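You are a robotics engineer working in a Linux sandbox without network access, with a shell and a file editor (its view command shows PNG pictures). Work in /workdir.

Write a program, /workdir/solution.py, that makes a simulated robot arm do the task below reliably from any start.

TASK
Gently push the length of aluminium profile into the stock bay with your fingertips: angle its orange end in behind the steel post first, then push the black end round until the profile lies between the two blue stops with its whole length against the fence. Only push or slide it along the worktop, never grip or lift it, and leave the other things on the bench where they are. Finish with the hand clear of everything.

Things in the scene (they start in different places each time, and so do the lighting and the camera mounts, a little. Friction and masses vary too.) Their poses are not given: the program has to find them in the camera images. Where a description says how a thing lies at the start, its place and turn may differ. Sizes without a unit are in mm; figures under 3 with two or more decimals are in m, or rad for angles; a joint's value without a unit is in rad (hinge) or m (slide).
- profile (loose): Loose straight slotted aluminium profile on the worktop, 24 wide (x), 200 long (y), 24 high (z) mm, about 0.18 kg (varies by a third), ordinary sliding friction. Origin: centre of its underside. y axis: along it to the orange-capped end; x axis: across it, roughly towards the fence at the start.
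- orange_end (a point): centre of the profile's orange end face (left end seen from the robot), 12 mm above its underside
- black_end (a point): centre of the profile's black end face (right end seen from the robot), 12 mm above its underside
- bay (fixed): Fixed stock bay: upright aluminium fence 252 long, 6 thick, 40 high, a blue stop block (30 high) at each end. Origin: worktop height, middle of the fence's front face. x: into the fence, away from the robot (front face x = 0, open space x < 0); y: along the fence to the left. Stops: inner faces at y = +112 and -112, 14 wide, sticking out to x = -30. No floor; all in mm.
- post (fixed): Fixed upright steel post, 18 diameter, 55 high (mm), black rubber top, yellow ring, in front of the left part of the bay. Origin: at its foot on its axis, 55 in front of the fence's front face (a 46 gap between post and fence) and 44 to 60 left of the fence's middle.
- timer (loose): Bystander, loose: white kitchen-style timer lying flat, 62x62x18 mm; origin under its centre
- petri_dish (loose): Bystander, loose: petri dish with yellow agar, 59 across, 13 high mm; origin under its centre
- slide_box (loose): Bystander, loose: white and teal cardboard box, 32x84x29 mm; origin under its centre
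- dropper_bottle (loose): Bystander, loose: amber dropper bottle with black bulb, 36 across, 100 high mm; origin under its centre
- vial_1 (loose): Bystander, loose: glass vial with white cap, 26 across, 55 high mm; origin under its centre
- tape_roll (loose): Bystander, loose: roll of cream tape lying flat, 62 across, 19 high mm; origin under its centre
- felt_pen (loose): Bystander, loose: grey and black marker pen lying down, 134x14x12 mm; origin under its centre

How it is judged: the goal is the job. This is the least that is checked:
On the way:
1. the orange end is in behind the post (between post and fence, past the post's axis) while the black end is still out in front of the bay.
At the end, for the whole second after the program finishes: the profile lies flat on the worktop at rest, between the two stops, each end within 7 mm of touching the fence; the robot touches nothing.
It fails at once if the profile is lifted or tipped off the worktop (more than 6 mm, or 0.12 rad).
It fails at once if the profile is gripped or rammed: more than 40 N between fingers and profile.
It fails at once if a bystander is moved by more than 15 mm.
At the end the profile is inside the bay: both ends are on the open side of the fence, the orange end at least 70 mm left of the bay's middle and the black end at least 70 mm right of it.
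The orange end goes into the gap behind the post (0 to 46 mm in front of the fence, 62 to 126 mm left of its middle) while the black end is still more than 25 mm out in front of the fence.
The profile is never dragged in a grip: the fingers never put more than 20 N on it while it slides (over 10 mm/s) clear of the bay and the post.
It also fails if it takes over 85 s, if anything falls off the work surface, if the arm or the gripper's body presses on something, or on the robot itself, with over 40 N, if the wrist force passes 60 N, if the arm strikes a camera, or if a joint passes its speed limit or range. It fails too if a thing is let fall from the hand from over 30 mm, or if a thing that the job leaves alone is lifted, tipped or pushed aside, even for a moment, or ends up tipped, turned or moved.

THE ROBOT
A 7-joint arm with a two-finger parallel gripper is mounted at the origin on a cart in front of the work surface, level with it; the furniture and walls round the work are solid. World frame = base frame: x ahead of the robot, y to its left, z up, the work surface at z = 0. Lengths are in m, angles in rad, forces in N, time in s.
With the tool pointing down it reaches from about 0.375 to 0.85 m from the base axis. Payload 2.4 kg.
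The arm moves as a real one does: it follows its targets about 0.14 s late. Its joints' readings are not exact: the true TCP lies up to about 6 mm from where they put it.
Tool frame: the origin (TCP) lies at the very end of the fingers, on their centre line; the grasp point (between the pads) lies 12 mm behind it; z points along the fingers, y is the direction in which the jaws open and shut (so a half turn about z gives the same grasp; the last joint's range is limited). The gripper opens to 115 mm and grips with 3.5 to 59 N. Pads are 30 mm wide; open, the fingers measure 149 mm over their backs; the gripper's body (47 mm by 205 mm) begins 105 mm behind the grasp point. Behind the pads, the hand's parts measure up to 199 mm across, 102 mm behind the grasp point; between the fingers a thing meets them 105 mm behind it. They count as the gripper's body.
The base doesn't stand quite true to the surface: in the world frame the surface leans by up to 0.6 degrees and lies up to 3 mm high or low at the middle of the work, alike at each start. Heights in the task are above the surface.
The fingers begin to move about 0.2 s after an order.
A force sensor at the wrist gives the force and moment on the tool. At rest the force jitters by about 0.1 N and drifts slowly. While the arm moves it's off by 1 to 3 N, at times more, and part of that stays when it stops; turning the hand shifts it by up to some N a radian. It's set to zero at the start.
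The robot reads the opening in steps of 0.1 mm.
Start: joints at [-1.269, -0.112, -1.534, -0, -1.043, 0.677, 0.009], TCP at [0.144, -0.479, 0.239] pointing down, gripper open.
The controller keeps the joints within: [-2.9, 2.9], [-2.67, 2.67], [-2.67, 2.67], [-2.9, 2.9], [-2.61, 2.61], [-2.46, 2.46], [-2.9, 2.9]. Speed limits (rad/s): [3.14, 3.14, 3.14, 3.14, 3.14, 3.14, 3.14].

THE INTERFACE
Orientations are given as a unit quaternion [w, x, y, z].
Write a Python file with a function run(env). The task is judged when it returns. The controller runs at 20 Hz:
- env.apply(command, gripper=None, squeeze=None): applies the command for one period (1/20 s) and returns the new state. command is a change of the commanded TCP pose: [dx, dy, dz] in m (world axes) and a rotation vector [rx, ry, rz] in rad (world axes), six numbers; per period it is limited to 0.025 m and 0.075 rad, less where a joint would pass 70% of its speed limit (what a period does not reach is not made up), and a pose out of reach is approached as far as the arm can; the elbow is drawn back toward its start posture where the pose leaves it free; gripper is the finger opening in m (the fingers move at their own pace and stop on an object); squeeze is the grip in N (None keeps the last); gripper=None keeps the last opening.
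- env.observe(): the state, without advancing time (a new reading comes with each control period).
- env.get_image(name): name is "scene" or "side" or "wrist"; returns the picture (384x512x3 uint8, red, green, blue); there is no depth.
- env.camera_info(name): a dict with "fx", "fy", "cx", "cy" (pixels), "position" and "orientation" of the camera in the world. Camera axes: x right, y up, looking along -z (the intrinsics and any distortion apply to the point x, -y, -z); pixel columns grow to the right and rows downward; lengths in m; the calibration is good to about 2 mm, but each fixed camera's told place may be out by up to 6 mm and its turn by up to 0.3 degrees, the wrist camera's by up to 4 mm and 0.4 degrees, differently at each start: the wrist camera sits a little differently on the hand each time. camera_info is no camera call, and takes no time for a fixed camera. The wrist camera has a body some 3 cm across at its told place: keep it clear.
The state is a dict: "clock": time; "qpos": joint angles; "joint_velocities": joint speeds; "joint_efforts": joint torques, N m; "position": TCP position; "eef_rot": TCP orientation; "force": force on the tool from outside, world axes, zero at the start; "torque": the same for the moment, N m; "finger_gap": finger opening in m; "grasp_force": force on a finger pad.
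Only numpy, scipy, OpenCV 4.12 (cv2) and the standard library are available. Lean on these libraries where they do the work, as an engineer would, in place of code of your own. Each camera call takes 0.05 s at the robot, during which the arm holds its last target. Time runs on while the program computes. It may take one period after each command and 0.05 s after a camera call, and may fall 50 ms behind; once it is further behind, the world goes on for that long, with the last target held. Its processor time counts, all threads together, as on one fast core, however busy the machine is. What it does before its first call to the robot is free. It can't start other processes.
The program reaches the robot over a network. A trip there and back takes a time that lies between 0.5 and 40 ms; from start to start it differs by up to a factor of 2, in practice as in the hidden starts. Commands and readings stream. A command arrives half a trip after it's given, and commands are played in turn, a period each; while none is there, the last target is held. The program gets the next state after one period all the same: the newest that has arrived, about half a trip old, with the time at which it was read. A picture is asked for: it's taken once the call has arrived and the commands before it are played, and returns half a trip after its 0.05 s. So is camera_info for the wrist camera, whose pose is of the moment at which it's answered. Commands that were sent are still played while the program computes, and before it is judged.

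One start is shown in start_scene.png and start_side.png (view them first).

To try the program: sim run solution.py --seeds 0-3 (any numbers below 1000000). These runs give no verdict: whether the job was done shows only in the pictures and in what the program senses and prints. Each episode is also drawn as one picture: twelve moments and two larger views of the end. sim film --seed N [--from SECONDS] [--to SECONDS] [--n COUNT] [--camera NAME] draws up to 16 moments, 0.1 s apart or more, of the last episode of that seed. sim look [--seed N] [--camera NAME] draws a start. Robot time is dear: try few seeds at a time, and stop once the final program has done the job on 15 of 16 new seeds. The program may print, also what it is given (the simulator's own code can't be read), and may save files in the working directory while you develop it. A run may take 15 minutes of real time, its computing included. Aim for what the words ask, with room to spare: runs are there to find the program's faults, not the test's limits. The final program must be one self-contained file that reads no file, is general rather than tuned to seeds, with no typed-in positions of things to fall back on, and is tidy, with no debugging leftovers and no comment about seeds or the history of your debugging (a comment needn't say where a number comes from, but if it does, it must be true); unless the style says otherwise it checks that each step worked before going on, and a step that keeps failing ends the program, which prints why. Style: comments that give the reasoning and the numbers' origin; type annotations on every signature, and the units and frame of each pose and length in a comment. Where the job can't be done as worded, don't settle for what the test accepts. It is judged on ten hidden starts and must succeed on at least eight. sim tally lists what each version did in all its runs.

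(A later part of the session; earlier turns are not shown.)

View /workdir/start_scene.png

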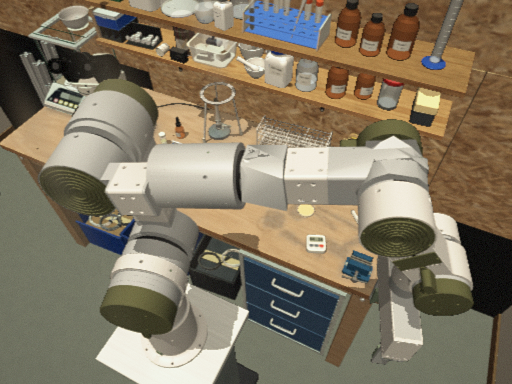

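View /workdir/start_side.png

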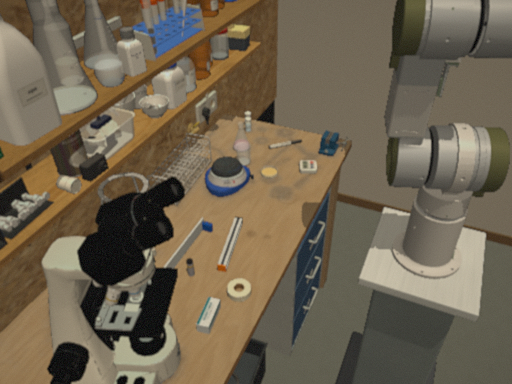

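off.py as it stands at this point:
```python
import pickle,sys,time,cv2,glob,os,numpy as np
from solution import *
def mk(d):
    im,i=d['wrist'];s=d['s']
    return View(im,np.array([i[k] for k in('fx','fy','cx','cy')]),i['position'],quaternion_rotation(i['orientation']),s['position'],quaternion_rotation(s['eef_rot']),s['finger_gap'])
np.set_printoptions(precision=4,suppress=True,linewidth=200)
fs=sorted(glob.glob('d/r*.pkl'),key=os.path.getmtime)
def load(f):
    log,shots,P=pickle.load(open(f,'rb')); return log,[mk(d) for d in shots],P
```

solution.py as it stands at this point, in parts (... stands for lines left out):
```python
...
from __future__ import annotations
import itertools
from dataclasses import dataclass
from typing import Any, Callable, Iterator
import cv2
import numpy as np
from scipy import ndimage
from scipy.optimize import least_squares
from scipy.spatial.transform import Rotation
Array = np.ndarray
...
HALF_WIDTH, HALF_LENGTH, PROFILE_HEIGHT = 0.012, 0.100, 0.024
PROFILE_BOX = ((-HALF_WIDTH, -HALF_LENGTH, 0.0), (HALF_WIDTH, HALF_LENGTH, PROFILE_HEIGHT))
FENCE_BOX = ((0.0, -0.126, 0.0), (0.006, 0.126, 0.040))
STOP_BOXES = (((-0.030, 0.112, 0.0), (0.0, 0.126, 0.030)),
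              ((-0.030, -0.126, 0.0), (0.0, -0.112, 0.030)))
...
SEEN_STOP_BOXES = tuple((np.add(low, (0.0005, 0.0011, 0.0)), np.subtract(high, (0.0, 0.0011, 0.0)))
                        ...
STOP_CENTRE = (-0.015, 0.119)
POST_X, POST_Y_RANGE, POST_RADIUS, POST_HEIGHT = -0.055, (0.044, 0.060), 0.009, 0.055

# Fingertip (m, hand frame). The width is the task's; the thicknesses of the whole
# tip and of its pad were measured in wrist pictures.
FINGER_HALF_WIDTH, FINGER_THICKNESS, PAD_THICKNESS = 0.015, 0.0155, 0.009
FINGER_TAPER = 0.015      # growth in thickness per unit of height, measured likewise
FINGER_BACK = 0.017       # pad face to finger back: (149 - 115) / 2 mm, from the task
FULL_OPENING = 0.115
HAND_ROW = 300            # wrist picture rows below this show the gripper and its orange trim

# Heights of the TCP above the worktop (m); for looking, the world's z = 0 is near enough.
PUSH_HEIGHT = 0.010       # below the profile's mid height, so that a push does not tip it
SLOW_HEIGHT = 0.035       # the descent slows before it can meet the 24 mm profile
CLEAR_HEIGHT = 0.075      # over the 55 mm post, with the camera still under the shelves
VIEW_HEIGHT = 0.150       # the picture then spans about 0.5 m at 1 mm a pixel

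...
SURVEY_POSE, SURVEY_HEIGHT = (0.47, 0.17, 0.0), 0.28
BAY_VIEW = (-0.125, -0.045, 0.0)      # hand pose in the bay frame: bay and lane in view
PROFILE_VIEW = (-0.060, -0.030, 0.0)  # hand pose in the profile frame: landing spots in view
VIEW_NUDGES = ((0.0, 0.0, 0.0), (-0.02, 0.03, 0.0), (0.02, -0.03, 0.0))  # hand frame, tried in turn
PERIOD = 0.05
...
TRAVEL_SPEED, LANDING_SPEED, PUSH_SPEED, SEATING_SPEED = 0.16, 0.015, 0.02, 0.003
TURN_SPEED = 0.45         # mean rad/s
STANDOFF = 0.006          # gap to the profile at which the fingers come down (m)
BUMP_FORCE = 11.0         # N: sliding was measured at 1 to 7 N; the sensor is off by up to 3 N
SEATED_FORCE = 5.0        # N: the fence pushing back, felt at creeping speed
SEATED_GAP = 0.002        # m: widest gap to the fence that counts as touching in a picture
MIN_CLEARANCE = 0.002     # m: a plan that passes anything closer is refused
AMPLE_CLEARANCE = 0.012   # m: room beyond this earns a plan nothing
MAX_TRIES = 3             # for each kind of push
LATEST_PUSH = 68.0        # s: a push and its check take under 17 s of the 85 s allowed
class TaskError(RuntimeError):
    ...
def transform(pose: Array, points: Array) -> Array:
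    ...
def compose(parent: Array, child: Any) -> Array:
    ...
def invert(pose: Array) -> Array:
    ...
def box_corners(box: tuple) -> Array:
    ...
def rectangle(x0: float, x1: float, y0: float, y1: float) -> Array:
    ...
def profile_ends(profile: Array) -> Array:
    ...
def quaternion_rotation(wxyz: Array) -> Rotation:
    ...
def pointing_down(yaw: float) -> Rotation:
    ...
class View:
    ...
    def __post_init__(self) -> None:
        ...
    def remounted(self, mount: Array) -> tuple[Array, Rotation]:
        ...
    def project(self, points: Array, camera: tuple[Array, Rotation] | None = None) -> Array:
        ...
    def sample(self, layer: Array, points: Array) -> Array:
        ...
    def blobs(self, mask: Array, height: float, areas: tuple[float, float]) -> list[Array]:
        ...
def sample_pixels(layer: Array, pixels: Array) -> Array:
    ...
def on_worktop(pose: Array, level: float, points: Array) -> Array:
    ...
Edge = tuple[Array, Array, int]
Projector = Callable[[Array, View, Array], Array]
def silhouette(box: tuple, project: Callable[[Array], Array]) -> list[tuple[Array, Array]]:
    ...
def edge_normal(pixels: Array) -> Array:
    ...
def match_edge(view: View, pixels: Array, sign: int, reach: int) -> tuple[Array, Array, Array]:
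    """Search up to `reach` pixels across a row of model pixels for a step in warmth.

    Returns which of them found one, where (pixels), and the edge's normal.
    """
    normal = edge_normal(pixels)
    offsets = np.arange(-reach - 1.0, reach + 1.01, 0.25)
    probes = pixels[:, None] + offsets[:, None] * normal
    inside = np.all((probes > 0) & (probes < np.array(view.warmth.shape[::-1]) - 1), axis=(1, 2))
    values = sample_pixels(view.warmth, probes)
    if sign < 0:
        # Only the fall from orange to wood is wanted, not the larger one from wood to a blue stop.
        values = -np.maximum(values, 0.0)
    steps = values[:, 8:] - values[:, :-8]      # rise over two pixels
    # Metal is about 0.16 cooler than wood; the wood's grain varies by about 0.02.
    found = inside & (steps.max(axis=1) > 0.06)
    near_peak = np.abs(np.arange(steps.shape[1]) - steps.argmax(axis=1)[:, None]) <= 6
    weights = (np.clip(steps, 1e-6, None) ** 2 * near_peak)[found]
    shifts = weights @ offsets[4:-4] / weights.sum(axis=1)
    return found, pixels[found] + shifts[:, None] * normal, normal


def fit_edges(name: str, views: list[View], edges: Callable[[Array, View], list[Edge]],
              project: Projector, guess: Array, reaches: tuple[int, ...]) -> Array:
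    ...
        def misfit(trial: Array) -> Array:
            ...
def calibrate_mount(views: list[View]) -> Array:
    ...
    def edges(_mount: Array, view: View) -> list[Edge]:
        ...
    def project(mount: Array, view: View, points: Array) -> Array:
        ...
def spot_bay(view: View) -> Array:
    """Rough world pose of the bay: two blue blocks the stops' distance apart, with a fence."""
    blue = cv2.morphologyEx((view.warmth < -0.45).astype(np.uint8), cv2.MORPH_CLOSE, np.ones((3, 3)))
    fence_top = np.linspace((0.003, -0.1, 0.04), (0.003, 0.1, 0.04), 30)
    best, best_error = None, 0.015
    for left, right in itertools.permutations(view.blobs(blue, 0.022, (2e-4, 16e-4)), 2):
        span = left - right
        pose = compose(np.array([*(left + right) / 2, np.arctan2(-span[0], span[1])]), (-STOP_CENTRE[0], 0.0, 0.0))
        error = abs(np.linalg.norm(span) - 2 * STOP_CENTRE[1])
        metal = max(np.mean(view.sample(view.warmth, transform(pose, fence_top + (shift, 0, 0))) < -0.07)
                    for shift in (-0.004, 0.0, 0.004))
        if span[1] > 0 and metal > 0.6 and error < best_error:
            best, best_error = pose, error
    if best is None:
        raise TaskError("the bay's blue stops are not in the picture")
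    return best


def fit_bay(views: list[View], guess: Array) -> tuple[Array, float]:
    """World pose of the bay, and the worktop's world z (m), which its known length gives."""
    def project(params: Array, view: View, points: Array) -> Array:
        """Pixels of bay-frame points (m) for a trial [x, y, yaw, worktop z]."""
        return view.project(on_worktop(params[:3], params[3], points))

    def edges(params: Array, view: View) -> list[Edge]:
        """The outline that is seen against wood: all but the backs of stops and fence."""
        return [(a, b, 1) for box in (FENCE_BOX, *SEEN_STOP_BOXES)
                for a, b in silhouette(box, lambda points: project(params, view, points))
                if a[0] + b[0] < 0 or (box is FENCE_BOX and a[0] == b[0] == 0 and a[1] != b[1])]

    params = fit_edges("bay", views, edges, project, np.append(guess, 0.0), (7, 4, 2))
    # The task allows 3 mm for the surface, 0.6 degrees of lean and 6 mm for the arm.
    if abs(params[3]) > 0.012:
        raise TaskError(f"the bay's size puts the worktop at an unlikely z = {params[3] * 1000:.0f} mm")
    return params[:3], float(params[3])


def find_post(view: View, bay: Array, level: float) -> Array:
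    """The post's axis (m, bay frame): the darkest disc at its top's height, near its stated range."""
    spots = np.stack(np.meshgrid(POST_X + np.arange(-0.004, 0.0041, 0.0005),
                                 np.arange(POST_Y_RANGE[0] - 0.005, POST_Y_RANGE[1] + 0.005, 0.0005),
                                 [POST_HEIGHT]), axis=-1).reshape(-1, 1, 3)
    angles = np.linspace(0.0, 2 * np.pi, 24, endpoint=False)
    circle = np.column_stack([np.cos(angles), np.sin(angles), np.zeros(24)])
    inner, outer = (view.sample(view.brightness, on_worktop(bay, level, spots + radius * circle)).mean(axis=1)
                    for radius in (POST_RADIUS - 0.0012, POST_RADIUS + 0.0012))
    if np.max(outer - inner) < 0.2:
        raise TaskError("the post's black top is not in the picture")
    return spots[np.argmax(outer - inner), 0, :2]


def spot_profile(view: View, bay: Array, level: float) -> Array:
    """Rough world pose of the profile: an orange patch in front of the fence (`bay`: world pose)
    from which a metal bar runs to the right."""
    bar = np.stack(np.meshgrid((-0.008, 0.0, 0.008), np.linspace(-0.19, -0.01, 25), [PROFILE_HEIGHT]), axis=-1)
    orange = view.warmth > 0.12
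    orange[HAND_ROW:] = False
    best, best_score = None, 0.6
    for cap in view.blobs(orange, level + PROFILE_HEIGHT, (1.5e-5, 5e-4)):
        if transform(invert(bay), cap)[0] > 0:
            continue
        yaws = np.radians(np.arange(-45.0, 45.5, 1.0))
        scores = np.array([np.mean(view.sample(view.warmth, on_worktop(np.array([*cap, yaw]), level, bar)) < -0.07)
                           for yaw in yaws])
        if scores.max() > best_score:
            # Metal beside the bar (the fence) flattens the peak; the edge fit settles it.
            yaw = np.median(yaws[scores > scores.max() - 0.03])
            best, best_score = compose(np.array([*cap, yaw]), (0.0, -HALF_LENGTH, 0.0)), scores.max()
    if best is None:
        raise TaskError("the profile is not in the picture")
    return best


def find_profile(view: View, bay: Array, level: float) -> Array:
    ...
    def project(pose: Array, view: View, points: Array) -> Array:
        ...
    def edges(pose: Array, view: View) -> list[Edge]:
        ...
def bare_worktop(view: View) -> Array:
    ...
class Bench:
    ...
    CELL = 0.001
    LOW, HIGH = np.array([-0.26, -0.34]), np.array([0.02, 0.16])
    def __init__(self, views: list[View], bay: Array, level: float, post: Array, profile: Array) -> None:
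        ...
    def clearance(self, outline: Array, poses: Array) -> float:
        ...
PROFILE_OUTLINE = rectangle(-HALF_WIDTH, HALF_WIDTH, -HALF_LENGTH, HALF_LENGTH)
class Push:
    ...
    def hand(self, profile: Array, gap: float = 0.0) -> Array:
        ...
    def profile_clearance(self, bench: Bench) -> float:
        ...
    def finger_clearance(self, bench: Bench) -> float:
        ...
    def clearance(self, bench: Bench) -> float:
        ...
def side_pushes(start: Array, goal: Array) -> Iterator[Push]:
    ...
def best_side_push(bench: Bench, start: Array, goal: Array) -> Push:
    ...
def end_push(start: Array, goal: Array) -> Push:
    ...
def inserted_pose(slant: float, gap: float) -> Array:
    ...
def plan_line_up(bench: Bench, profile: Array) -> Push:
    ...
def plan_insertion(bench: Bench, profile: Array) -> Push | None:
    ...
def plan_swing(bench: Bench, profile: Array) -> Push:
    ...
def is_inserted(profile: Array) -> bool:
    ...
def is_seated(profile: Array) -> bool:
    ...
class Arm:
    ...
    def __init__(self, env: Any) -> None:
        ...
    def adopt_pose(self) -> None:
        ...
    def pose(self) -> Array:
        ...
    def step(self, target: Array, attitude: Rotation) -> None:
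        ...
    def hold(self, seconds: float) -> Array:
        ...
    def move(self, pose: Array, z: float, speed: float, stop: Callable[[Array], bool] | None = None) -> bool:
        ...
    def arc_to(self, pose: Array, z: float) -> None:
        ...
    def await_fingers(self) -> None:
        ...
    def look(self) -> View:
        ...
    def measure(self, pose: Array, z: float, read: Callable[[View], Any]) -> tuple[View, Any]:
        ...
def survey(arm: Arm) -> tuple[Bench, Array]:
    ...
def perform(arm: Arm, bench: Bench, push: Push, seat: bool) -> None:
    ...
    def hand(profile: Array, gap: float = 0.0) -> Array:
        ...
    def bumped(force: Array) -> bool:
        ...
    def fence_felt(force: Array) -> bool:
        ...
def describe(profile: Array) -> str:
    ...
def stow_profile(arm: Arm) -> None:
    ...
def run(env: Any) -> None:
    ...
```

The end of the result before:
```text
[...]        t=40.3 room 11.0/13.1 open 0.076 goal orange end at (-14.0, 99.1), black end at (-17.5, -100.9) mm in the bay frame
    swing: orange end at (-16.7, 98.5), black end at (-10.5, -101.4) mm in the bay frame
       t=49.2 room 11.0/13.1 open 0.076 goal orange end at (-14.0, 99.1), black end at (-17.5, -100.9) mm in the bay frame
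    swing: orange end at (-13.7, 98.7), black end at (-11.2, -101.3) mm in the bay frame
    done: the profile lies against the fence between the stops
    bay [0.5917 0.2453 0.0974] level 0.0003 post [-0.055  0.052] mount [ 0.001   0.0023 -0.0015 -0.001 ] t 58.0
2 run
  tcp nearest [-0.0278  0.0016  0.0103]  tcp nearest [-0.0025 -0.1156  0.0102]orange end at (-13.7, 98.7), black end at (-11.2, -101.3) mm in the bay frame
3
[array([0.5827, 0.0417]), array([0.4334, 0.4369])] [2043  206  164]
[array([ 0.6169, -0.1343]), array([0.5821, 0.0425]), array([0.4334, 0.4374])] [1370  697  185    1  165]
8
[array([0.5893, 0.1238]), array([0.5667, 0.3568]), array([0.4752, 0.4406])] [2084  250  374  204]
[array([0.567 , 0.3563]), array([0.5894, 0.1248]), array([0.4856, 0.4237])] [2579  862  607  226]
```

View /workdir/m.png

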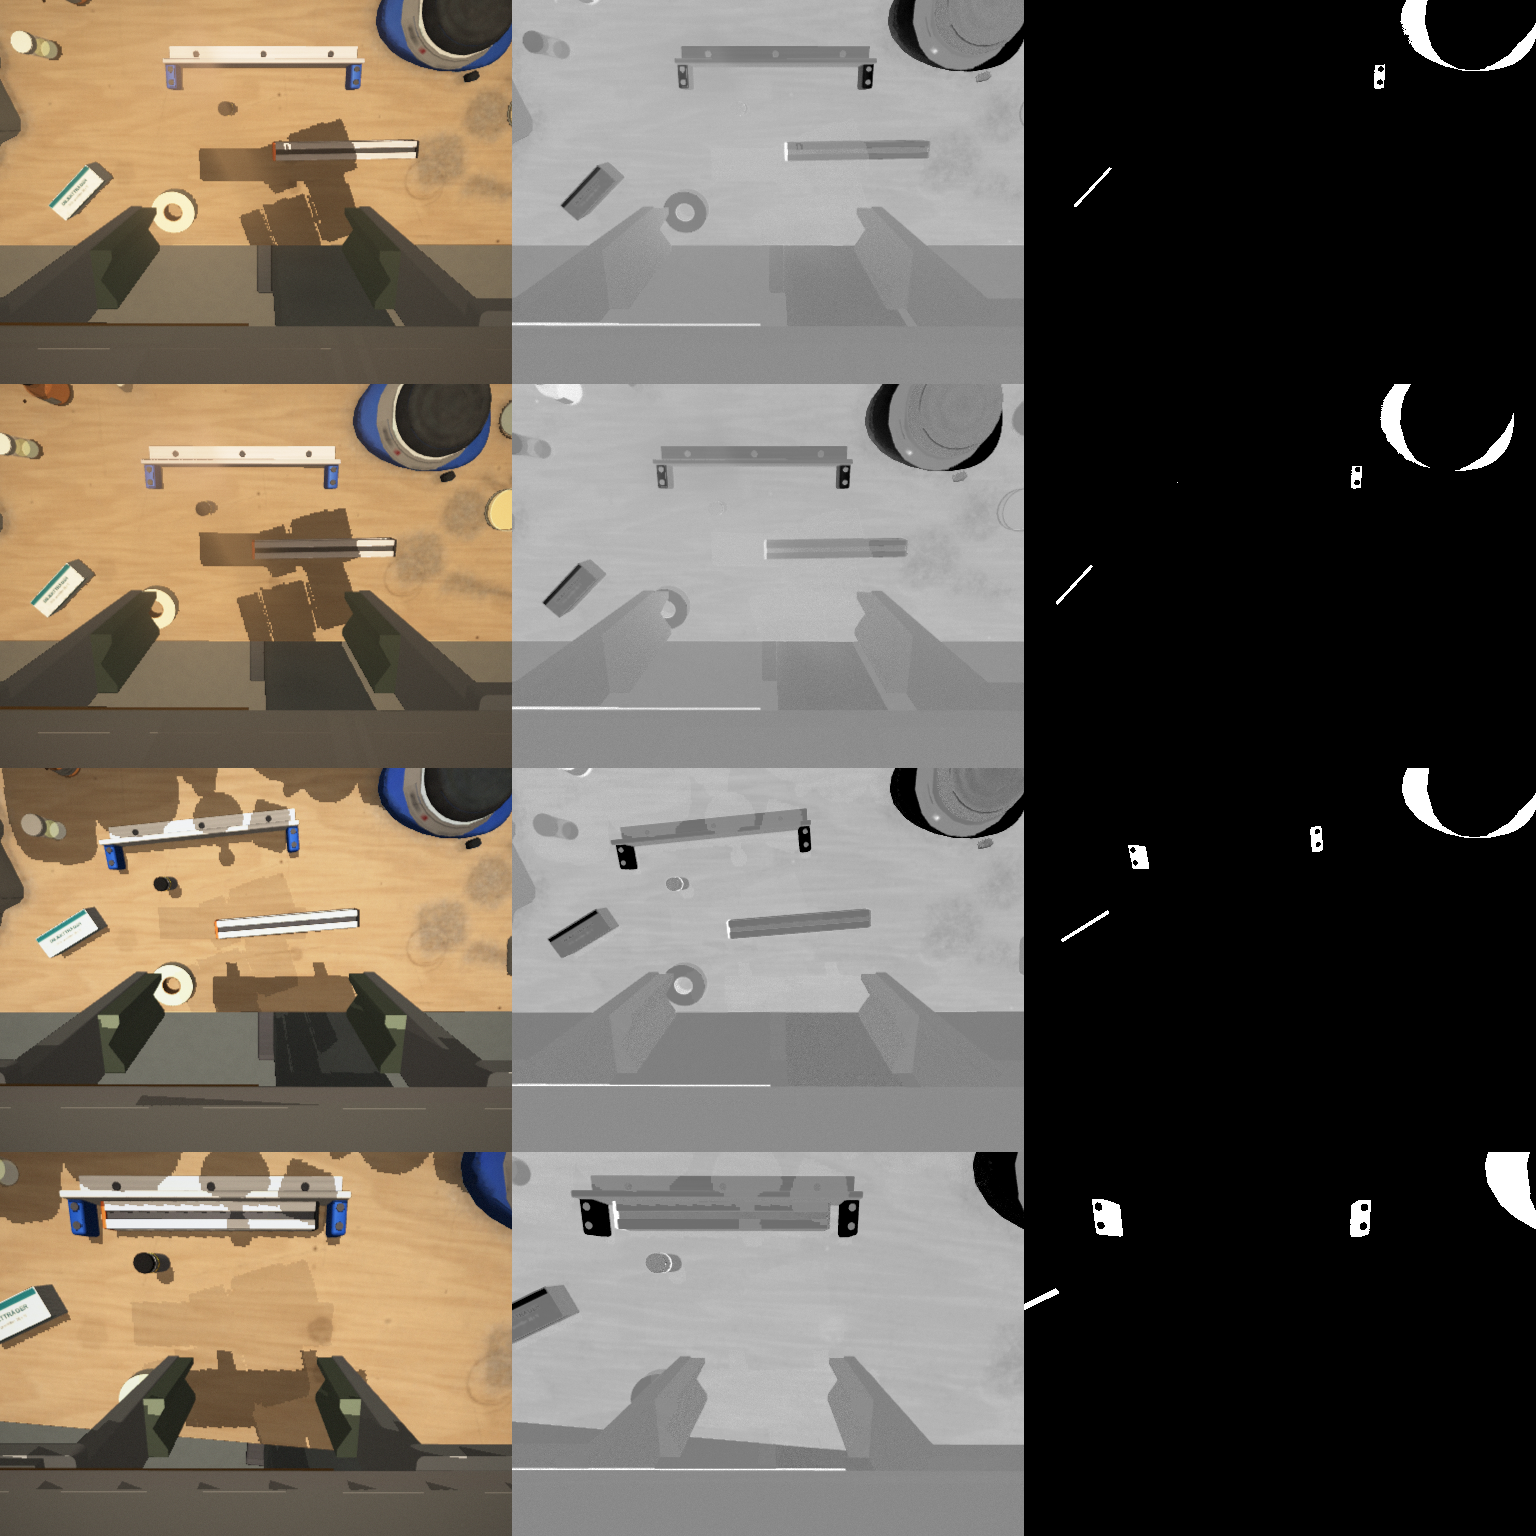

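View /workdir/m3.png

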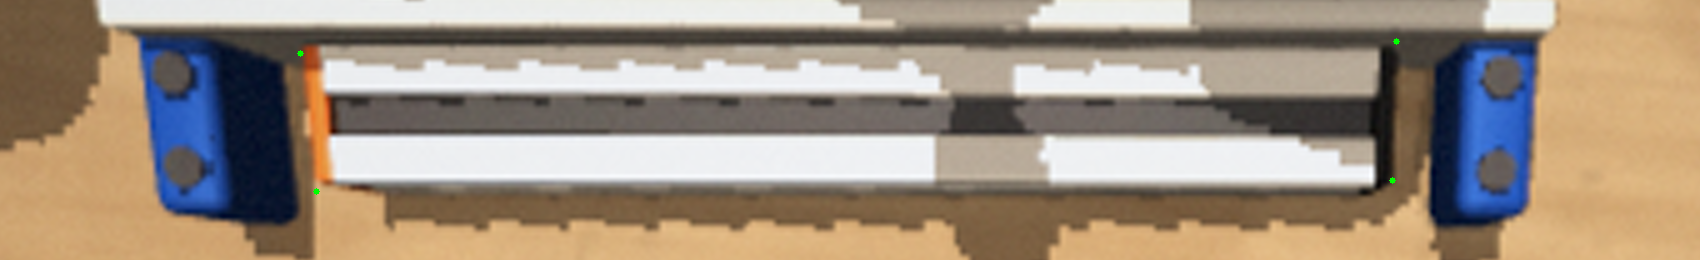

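```bash
cd /workdir; mkdir -p w; for s in 2000 $(seq 100 162); do sim look --seed $s --camera wrist >/dev/null; mv pics/look_$s.png w/; done
python3 -c "
import cv2,numpy as np
a=[cv2.putText(cv2.resize(cv2.imread(f'w/look_{i}.png'),(240,180),interpolation=cv2.INTER_AREA),str(i),(5,15),0,.5,(0,255,0)) for i in [2000]+list(range(100,163))]
cv2.imwrite('m.png',np.vstack([np.hstack(a[i:i+8]) for i in range(0,64,8)]))"
python3 - <<'E'
from off import *
log,V,P=load(fs[-2])
for v in V:
    im=v.image.astype(float); sm=cv2.GaussianBlur(im,(0,0),1)
    r=sm[60:140,180:260].sum(2); y,x=np.unravel_index(r.argmin(),r.shape); print('darkest near post',x+180,y+60,sm[y+60,x+180],'mean',im.mean((0,1)), 'wood',np.median(im[90:130,150:190],(0,1)), np.median(im[90:130,300:380],(0,1)))
cv2.imwrite('m2.png',np.hstack([cv2.resize(v.image[:260,60:400],None,fx=2,fy=2,interpolation=cv2.INTER_CUBIC) for v in V])[...,::-1])
E
```

View /workdir/m.png

View /workdir/m2.png

```text
darkest near post 236 65 [111.8144  91.1225  74.3519] mean [149.0817 123.6962  91.3191] wood [215. 169. 115.] [216. 172. 117.]
darkest near post 253 96 [72.4748 57.0457 40.8222] mean [147.0524 122.1506  90.1037] wood [213. 168. 113.] [214. 169. 114.]
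darkest near post 198 126 [118.3656  91.2098  63.4968] mean [147.7369 122.0947  89.7309] wood [213. 169. 115.] [211. 167. 114.]
mv: cannot stat 'pics/look_2000.png': No such file or directory
mv: cannot stat 'pics/look_100.png': No such file or directory
mv: cannot stat 'pics/look_101.png': No such file or directory
mv: cannot stat 'pics/look_102.png': No such file or directory
mv: cannot stat 'pics/look_103.png': No such file or directory
mv: cannot stat 'pics/look_104.png': No such file or directory
mv: cannot stat 'pics/look_105.png': No such file or directory
mv: cannot stat 'pics/look_106.png': No such file or directory
mv: cannot stat 'pics/look_107.png': No such file or directory
mv: cannot stat 'pics/look_108.png': No such file or directory
mv: cannot stat 'pics/look_109.png': No such file or directory
mv: cannot stat 'pics/look_110.png': No such file or directory
mv: cannot stat 'pics/look_111.png': No such file or directory
mv: cannot stat 'pics/look_112.png': No such file or directory
mv: cannot stat 'pics/look_113.png': No such file or directory
mv: cannot stat 'pics/look_114.png': No such file or directory
mv: cannot stat 'pics/look_115.png': No such file or directory
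mv: cannot stat 'pics/look_116.png': No such file or directory
mv: cannot stat 'pics/look_117.png': No such file or directory
mv: cannot stat 'pics/look_118.png': No such file or directory
mv: cannot stat 'pics/look_119.png': No such file or directory
mv: cannot stat 'pics/look_120.png': No such file or directory
mv: cannot stat 'pics/look_121.png': No such file or directory
mv: cannot stat 'pics/look_122.png': No such file or directory
mv: cannot stat 'pics/look_123.png': No such file or directory
mv: cannot stat 'pics/look_124.png': No such file or directory
mv: cannot stat 'pics/look_125.png': No such file or directory
mv: cannot stat 'pics/look_126.png': No such file or directory
mv: cannot stat 'pics/look_127.png': No such file or directory
mv: cannot stat 'pics/look_128.png': No such file or directory
mv: cannot stat 'pics/look_129.png': No such file or directory
mv: cannot stat 'pics/look_130.png': No such file or directory
mv: cannot stat 'pics/look_131.png': No such file or directory
mv: cannot stat 'pics/look_132.png': No such file or directory
mv: cannot stat 'pics/look_133.png': No such file or directory
mv: cannot stat 'pics/look_134.png': No such file or directory
mv: cannot stat 'pics/look_135.png': No such file or directory
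mv: cannot stat 'pics/look_136.png': No such file or directory
mv: cannot stat 'pics/look_137.png': No such file or directory
mv: cannot stat 'pics/look_138.png': No such file or directory
mv: cannot stat 'pics/look_139.png': No such file or directory
mv: cannot stat 'pics/look_140.png': No such file or directory
mv: cannot stat 'pics/look_141.png': No such file or directory
mv: cannot stat 'pics/look_142.png': No such file or directory
mv: cannot stat 'pics/look_143.png': No such file or directory
mv: cannot stat 'pics/look_144.png': No such file or directory
mv: cannot stat 'pics/look_145.png': No such file or directory
mv: cannot stat 'pics/look_146.png': No such file or directory
mv: cannot stat 'pics/look_147.png': No such file or directory
mv: cannot stat 'pics/look_148.png': No such file or directory
mv: cannot stat 'pics/look_149.png': No such file or directory
mv: cannot stat 'pics/look_150.png': No such file or directory
mv: cannot stat 'pics/look_151.png': No such file or directory
mv: cannot stat 'pics/look_152.png': No such file or directory
mv: cannot stat 'pics/look_153.png': No such file or directory
mv: cannot stat 'pics/look_154.png': No such file or directory
mv: cannot stat 'pics/look_155.png': No such file or directory
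mv: cannot stat 'pics/look_156.png': No such file or directory
mv: cannot stat 'pics/look_157.png': No such file or directory
mv: cannot stat 'pics/look_158.png': No such file or directory
mv: cannot stat 'pics/look_159.png': No such file or directory
mv: cannot stat 'pics/look_160.png': No such file or directory
mv: cannot stat 'pics/look_161.png': No such file or directory
mv: cannot stat 'pics/look_162.png': No such file or directory
[ WARN:0@0.008] global loadsave.cpp:275 findDecoder imread_('w/look_2000.png'): can't open/read file: check file path/integrity
Traceback (most recent call last):
  File "<string>", line 3, in <module>
    a=[cv2.putText(cv2.resize(cv2.imread(f'w/look_{i}.png'),(240,180),interpolation=cv2.INTER_AREA),str(i),(5,15),0,.5,(0,255,0)) for i in [2000]+list(range(100,163))]
                   ~~~~~~~~~~^^^^^^^^^^^^^^^^^^^^^^^^^^^^^^^^^^^^^^^^^^^^^^^^^^^^^^^^^^^^^^^^^^^^^^
cv2.error: OpenCV(4.12.0) /io/opencv/modules/imgproc/src/resize.cpp:4208: error: (-215:Assertion failed) !ssize.empty() in function 'resize'
```

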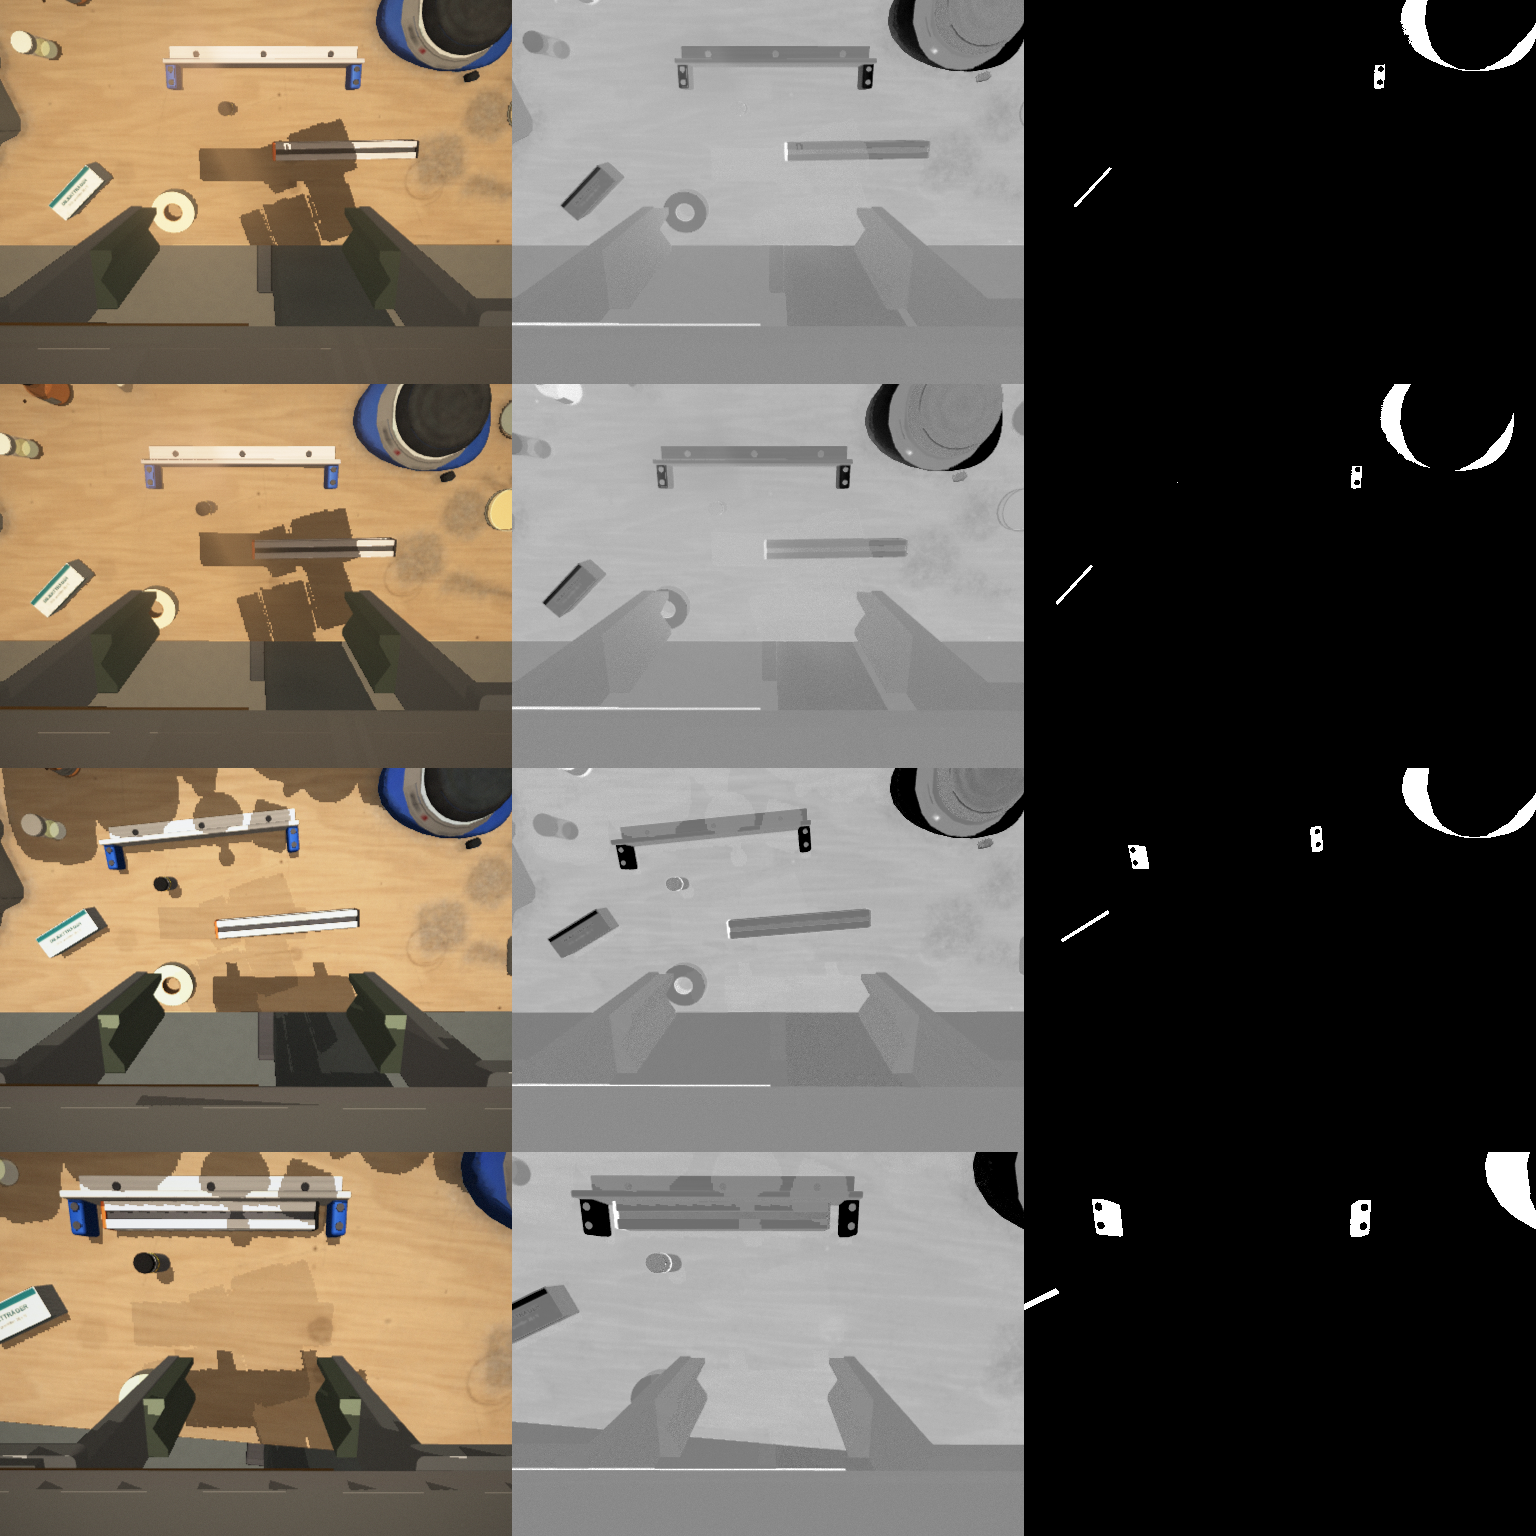

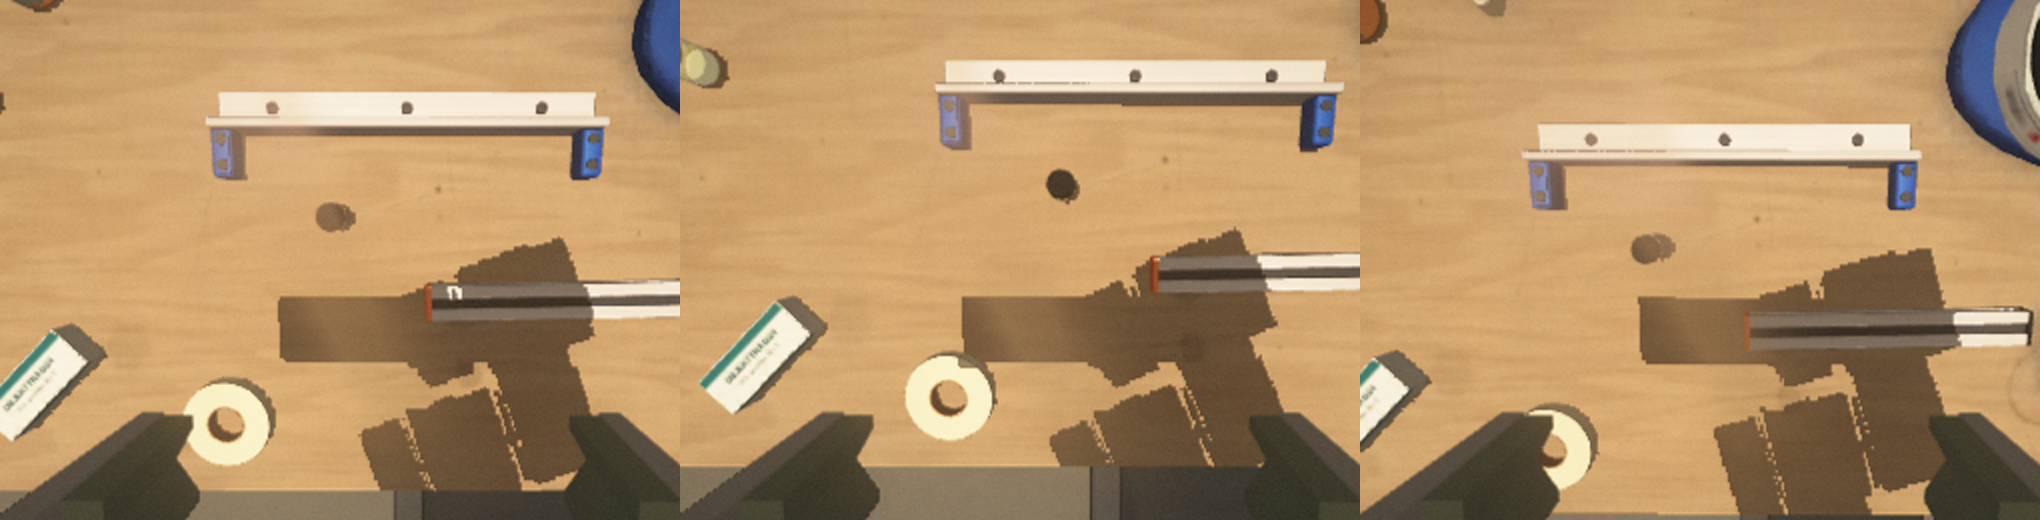

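```bash
cd /workdir; python3 -c "
import cv2,numpy as np
a=[cv2.putText(cv2.resize(cv2.imread(f'pics/look_{66+k}.png'),(240,180),interpolation=cv2.INTER_AREA),str(i),(5,15),0,.5,(0,255,0)) for k,i in enumerate([2000]+list(range(100,163)))]
cv2.imwrite('m.png',np.vstack([np.hstack(a[i:i+8]) for i in range(0,64,8)]))"
```

View /workdir/m.png

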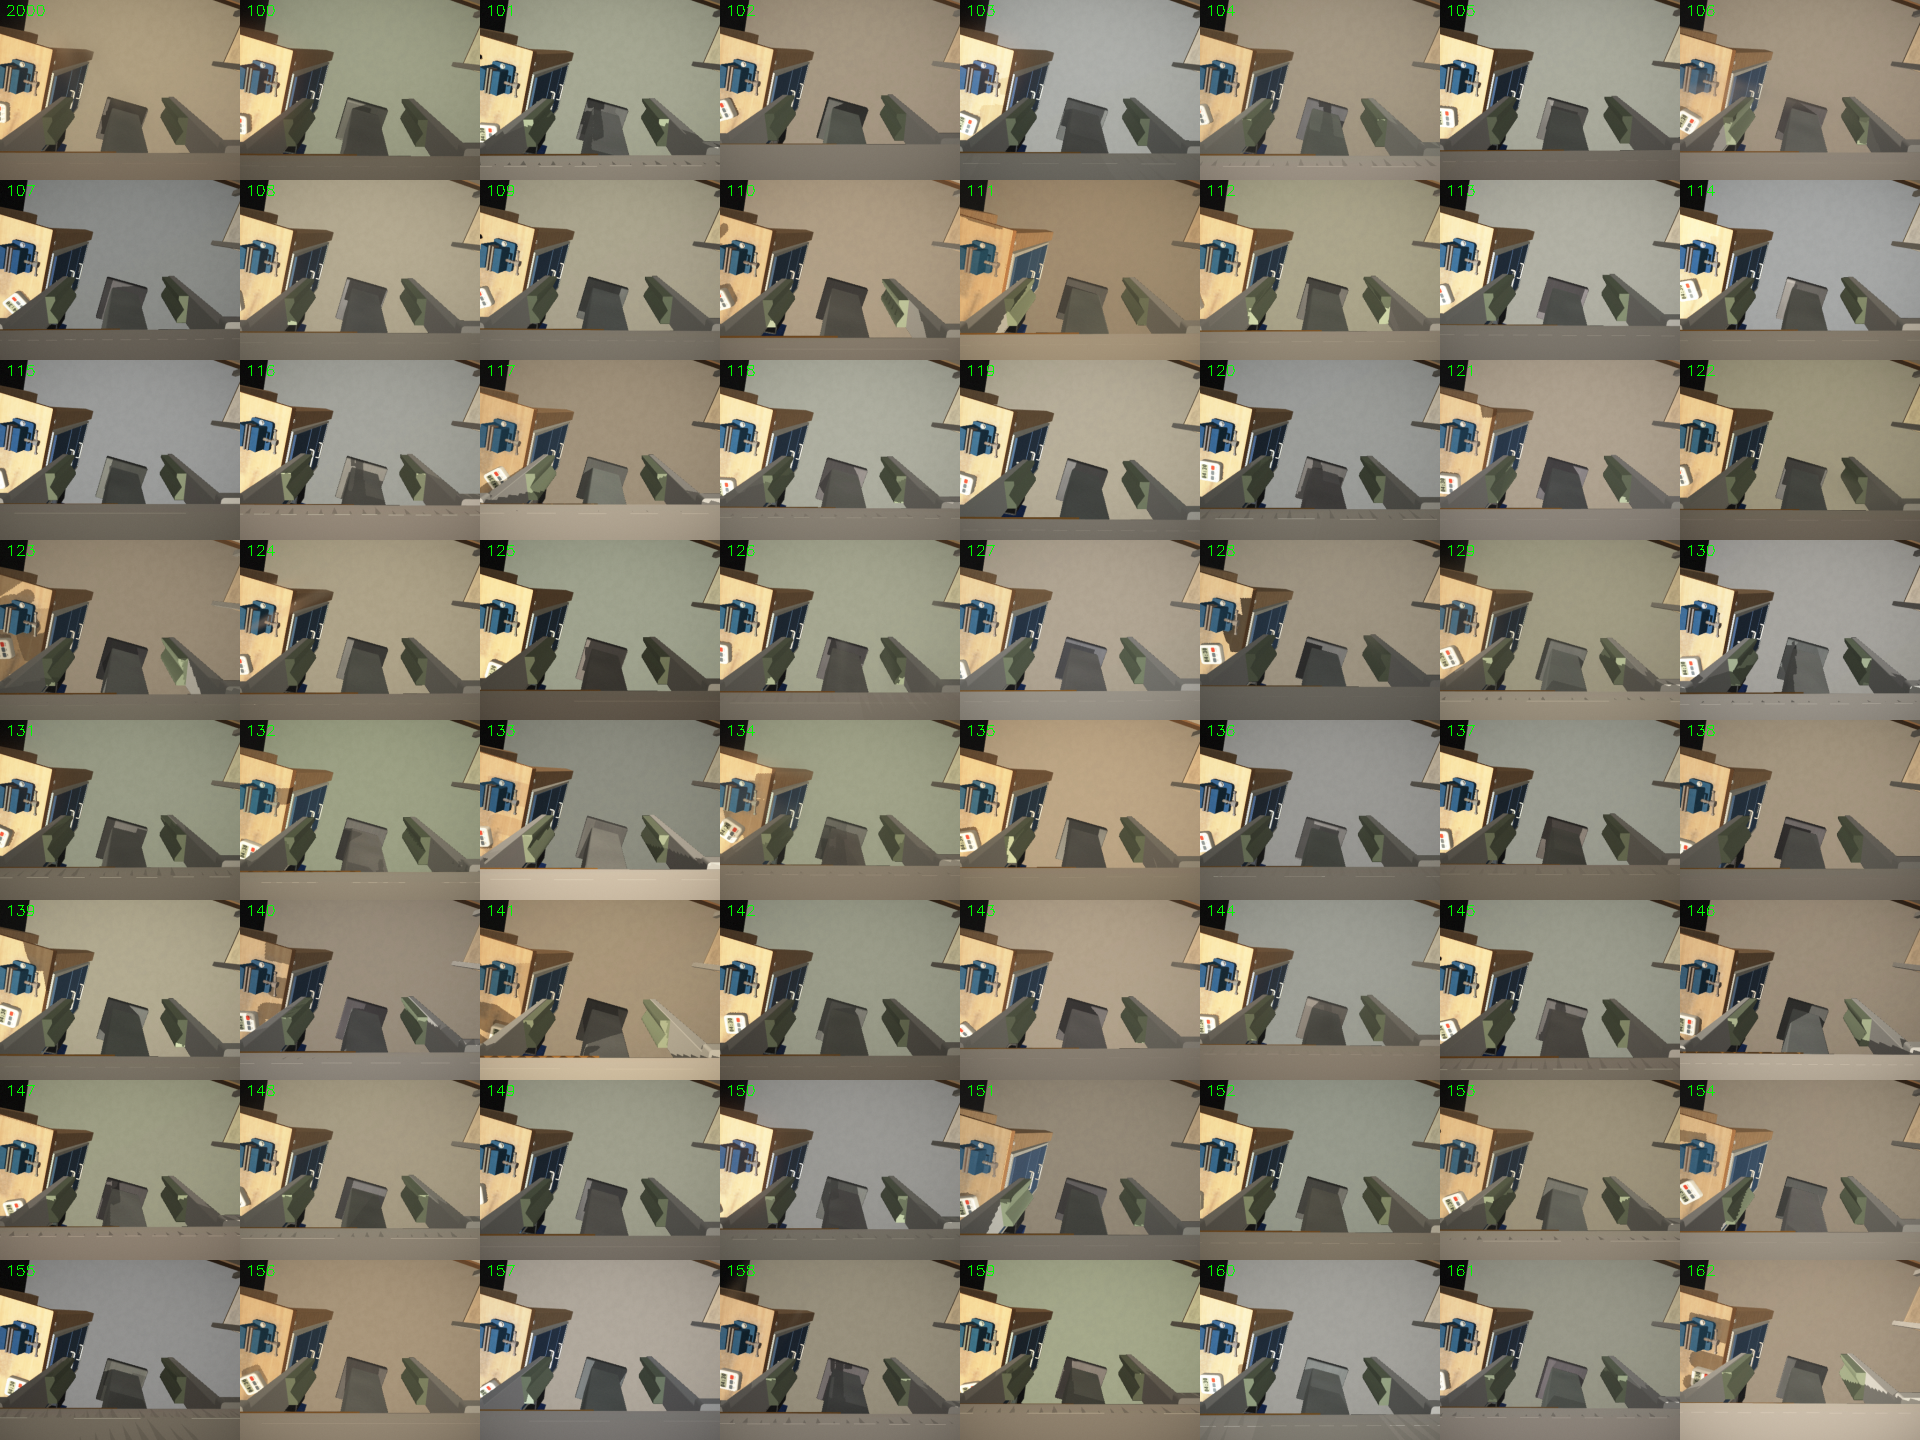

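```bash
cd /workdir; cp solution.py old_solution.py; python3 - <<'E'
s=open('solution.py').read()
def rep(a,b):
    global s
    assert s.count(a)==1,a
    s=s.replace(a,b)
rep('''HAND_ROW = 300            # wrist picture rows below this show the gripper and its orange trim
''','''
# Wrist pictures. In warmth (see View) metal is about 0.16 under wood, whose grain varies
# by about 0.02. A smudge on the lens can halve any contrast, so the limits are set low.
METAL_WARMTH, ORANGE_WARMTH, EDGE_STEP = -0.05, 0.07, 0.04
BLUE_WARMTHS = (-0.45, -0.38, -0.31, -0.24)   # tried in turn; bright metal reaches -0.3
HAND_ROW = 300            # rows below this show the gripper and its orange trim
''')
a=s.index("    offsets = np.arange(-reach");b=s.index("    return found, pixels[found]")
s=s[:a]+'''    offsets = np.arange(-reach - 1.0, reach + 2.01, 0.25)
    probes = pixels[:, None] + offsets[:, None] * normal
    inside = np.all((probes > 0) & (probes < np.array(view.warmth.shape[::-1]) - 1), axis=(1, 2))
    values = sample_pixels(view.warmth, probes)
    # For orange, only the fall to wood is wanted, not the larger one from wood to a blue stop.
    rising = values if sign > 0 else -np.maximum(values, 0.0)
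    steps = rising[:, 8:-4] - rising[:, :-12]       # rise over two pixels
    # A rise must end in wood: the rim of a shadow on bright metal is a rise too.
    outline_steps = steps * (rising[:, 12:] > METAL_WARMTH) if sign > 0 else steps
    found = inside & (outline_steps.max(axis=1) > EDGE_STEP)
    near_peak = np.abs(np.arange(steps.shape[1]) - outline_steps.argmax(axis=1)[:, None]) <= 6
    weights = (np.clip(steps, 1e-6, None) ** 2 * near_peak)[found]
    shifts = weights @ offsets[4:-8] / weights.sum(axis=1)
'''+s[b:]
a=s.index("    blue = cv2.morph");b=s.index("def fit_bay")
s=s[:a]+'''    fence_top = np.linspace((0.003, -0.1, 0.04), (0.003, 0.1, 0.04), 30)
    blocks = []
    for limit in BLUE_WARMTHS:
        blue = cv2.morphologyEx((view.warmth < limit).astype(np.uint8), cv2.MORPH_CLOSE, np.ones((3, 3)))
        blocks += view.blobs(blue, 0.022, (2e-4, 16e-4))
        candidates = []
        for left, right in itertools.permutations(blocks, 2):
            span = left - right
            error = abs(np.linalg.norm(span) - 2 * STOP_CENTRE[1])
            if error > 0.015 or span[1] < abs(span[0]):
                continue
            pose = compose(np.array([*(left + right) / 2, np.arctan2(-span[0], span[1])]), (-STOP_CENTRE[0], 0, 0))
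            metal = max(np.mean(view.sample(view.warmth, transform(pose, fence_top + (shift, 0, 0))) < METAL_WARMTH)
                        for shift in (-0.004, 0.0, 0.004))
            if metal > 0.6:
                candidates.append((error, pose))
        if candidates:
            return min(candidates, key=lambda candidate: candidate[0])[1]
    raise TaskError("the bay's blue stops are not in the picture")


'''+s[b:]
a=s.index("    bar = np.stack(");b=s.index("    if best is None:\n        raise TaskError(\"the profile")
s=s[:a]+'''    # Three rows of probes on the bar, and one on the wood beside it, away from the fence.
    probes = np.stack(np.meshgrid((-0.008, 0.0, 0.008, -0.020), np.linspace(-0.19, -0.01, 25), PROFILE_HEIGHT), axis=-1)
    yaws = np.radians(np.arange(-45.0, 45.1, 0.5))
    orange = view.warmth > ORANGE_WARMTH
    orange[HAND_ROW:] = False
    best, best_score = None, 0.5
    for cap in view.blobs(orange, level + PROFILE_HEIGHT, (1.5e-5, 5e-4)):
        if transform(invert(bay), cap)[0] > 0:
            continue
        points = np.array([on_worktop(np.array([*cap, yaw]), level, probes[:, :, 0]) for yaw in yaws])
        metal = view.sample(view.warmth, points) < METAL_WARMTH
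        scores = metal[..., :3].mean(axis=(1, 2)) - 0.5 * metal[..., 3].mean(axis=1)
        if scores.max() > best_score:
            yaw = np.median(yaws[scores > scores.max() - 0.03])
            best, best_score = compose(np.array([*cap, yaw]), (0.0, -HALF_LENGTH, 0.0)), scores.max()
'''+s[b:]
rep("    if np.max(outer - inner) < 0.2:","    if np.max(outer - inner) < 0.1:")
open('solution.py','w').write(s)
E
cat > stress.py <<'E'
import sys,importlib,pickle,glob,os,cv2,numpy as np
from multiprocessing import Pool
cv2.setNumThreads(1)
S=importlib.import_module(sys.argv[1]); ALPHA=float(sys.argv[2]); N=int(sys.argv[3])
np.set_printoptions(precision=1,suppress=True,linewidth=200)
def mk(d,fn):
    im,i=d['wrist'];s=d['s']
    return S.View(fn(im),np.array([i[k] for k in('fx','fy','cx','cy')]),i['position'],S.quaternion_rotation(i['orientation']),s['position'],S.quaternion_rotation(s['eef_rot']),s['finger_gap'])
def chain(shots,fn):
    V=[mk(d,fn) for d in shots]
    rb=S.spot_bay(V[0]); rp=S.spot_profile(V[0],rb,0); S.spot_profile(V[2],rb,0)
    m=S.calibrate_mount(V[:3])
    for v in V: v.position,v.rotation=v.remounted(m)
    b,lv=S.fit_bay([V[1]],S.spot_bay(V[1])); post=S.find_post(V[1],b,lv); P=[S.find_profile(v,b,lv) for v in V[2:]]
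    B=S.Bench(V[:3],b,lv,post,P[0])
    try: S.plan_line_up(B,P[0]); ok=1
    except S.TaskError: ok=0
    return dict(rb=rb*[1,1,.1],rp=rp*[1,1,.1],m=m*[1,1,1,.1],b=b*[1,1,.1],lv=np.array([lv]),post=post,P=np.array([S.profile_ends(p) for p in P]),ok=np.array([ok]))
def job(f):
    log,shots,P=pickle.load(open(f,'rb'))
    if len(shots)<3 or abs(shots[1]['s']['position'][2]-.15)>.02: return []
    shots=[d for d in shots if d['s']['position'][2]>.1]
    ref=chain(shots,lambda x:x); out=[]; rng=np.random.default_rng(int(f[3:-4])); print(f,'final',ref['P'][-1].ravel()*1e3,ref['ok'])
    for k in range(N):
        c=rng.uniform((60,20),(440,230)); y,x=np.mgrid[:384,:512]; a=(ALPHA*np.exp(-((x-c[0])**2+(y-c[1])**2)/2/rng.uniform(40,70)**2))[...,None]
        gain=rng.uniform(.94,1.06,3)*rng.uniform(.9,1.12)
        fn=lambda im:np.clip((im*(1-a)+a*cv2.resize(cv2.GaussianBlur(cv2.resize(im,(64,48),interpolation=cv2.INTER_AREA),(0,0),6),(512,384)))*gain+rng.normal(0,1.5,im.shape),0,255).astype('u1')
        try:
            r=chain(shots,fn); e={q:np.abs(r[q]-ref[q]).max()*1e3 for q in r}; out.append(list(e.values()))
            if max(e['m'],e['b'],e['P'])>2 or e['lv']>3 or e['post']>3 or e['ok'] or e['rb']>8 or e['rp']>10: print('  BAD',f,k,c,{q:round(v,1) for q,v in e.items()})
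        except S.TaskError as e: print('  ERR',f,k,c,e); out.append([np.nan]*8)
    return out
if __name__=='__main__':
    o=np.array(sum(Pool(4).map(job,sorted(glob.glob('d/r*.pkl'))),[])); print(len(o),'errors',np.isnan(o[:,0]).sum(),'rb rp m b lv post P ok',np.nanpercentile(o,[50,95,100],axis=0))
E
export OMP_NUM_THREADS=1 OPENBLAS_NUM_THREADS=1; python3 stress.py old_solution 0.55 6 | tail -4;  python3 stress.py solution 0.55 12
python3 - <<'E'
from off import *
log,V,P=load(fs[-2])
for v in V: b=spot_bay(v);print(b,fit_bay([v],b),find_post(v,*fit_bay([v],b)),find_profile(v,*fit_bay([v],b)))
E
```

```text
d/r218958646.pkl final [ -15.3   99.6  -12.  -100.4] [1]
96 errors 26 rb rp m b lv post P ok [[0.1 0.3 0.1 0.  0.1 0.  0.1 0. ]
 [2.2 1.5 0.1 0.1 0.1 0.3 5.  0. ]
 [2.7 2.6 0.3 0.2 0.3 0.5 6.5 0. ]]
d/r218256606.pkl final [ -12.1   97.4  -11.7 -102.6] [1]
d/r218257521.pkl final [ -12.    98.2  -11.9 -101.8] [1]
d/r218627620.pkl final [ -11.7   96.3  -11.7 -103.7] [1]
d/r218631561.pkl final [-102.9  -16.5 -140.7 -212.9] [0]
d/r218379166.pkl final [ -11.9   95.1  -11.9 -104.9] [1]
d/r218381421.pkl final [-12.1 100.5 -12.1 -99.5] [1]
d/r219103369.pkl final [ -12.1   97.1  -11.9 -102.9] [1]
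d/r219110585.pkl final [ -11.8   96.8  -12.2 -103.2] [1]
d/r218378930.pkl final [ -11.9   96.   -11.7 -104. ] [1]
d/r218623558.pkl final [ -11.8   96.5  -11.8 -103.5] [1]
d/r218626958.pkl final [ -12.    97.9  -12.2 -102.1] [1]
  BAD d/r218626958.pkl 2 [370.8  39.8] {'rb': np.float64(227.8), 'rp': np.float64(0.1), 'm': np.float64(0.0), 'b': np.float64(0.1), 'lv': np.float64(0.1), 'post': np.float64(0.0), 'P': np.float64(0.1), 'ok': np.float64(0.0)}
d/r219327397.pkl final [ -11.6   98.6  -12.1 -101.4] [1]
d/r218390943.pkl final [ -11.6   96.2  -12.1 -103.8] [1]
d/r218619298.pkl final [ -11.8   97.   -11.8 -103. ] [1]
d/r218762161.pkl final [ -11.7   96.4  -11.8 -103.6] [1]
d/r218958646.pkl final [ -15.3   99.6  -12.  -100.4] [1]
192 errors 0 rb rp m b lv post P ok [[  0.2   0.2   0.    0.    0.    0.    0.1   0. ]
 [  2.5   0.9   0.2   0.1   0.2   0.5   0.4   0. ]
 [227.8   1.3   0.3   0.2   0.3   0.5   0.9   0. ]]
[0.5975 0.1634 0.0031] (array([0.5972, 0.1615, 0.0013]), -0.00033166119217441063) [-0.055   0.0475] [-0.1118 -0.1129  0.017 ]
[ 0.5978  0.1631 -0.007 ] (array([0.5972, 0.1609, 0.0017]), -0.0002801658737383281) [-0.0555  0.048 ] [-0.112  -0.1131  0.0168]
[0.5971 0.1632 0.0019] (array([0.5972, 0.1618, 0.0015]), -0.0001487422748969702) [-0.055   0.0475] [-0.1119 -0.1127  0.0169]
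```

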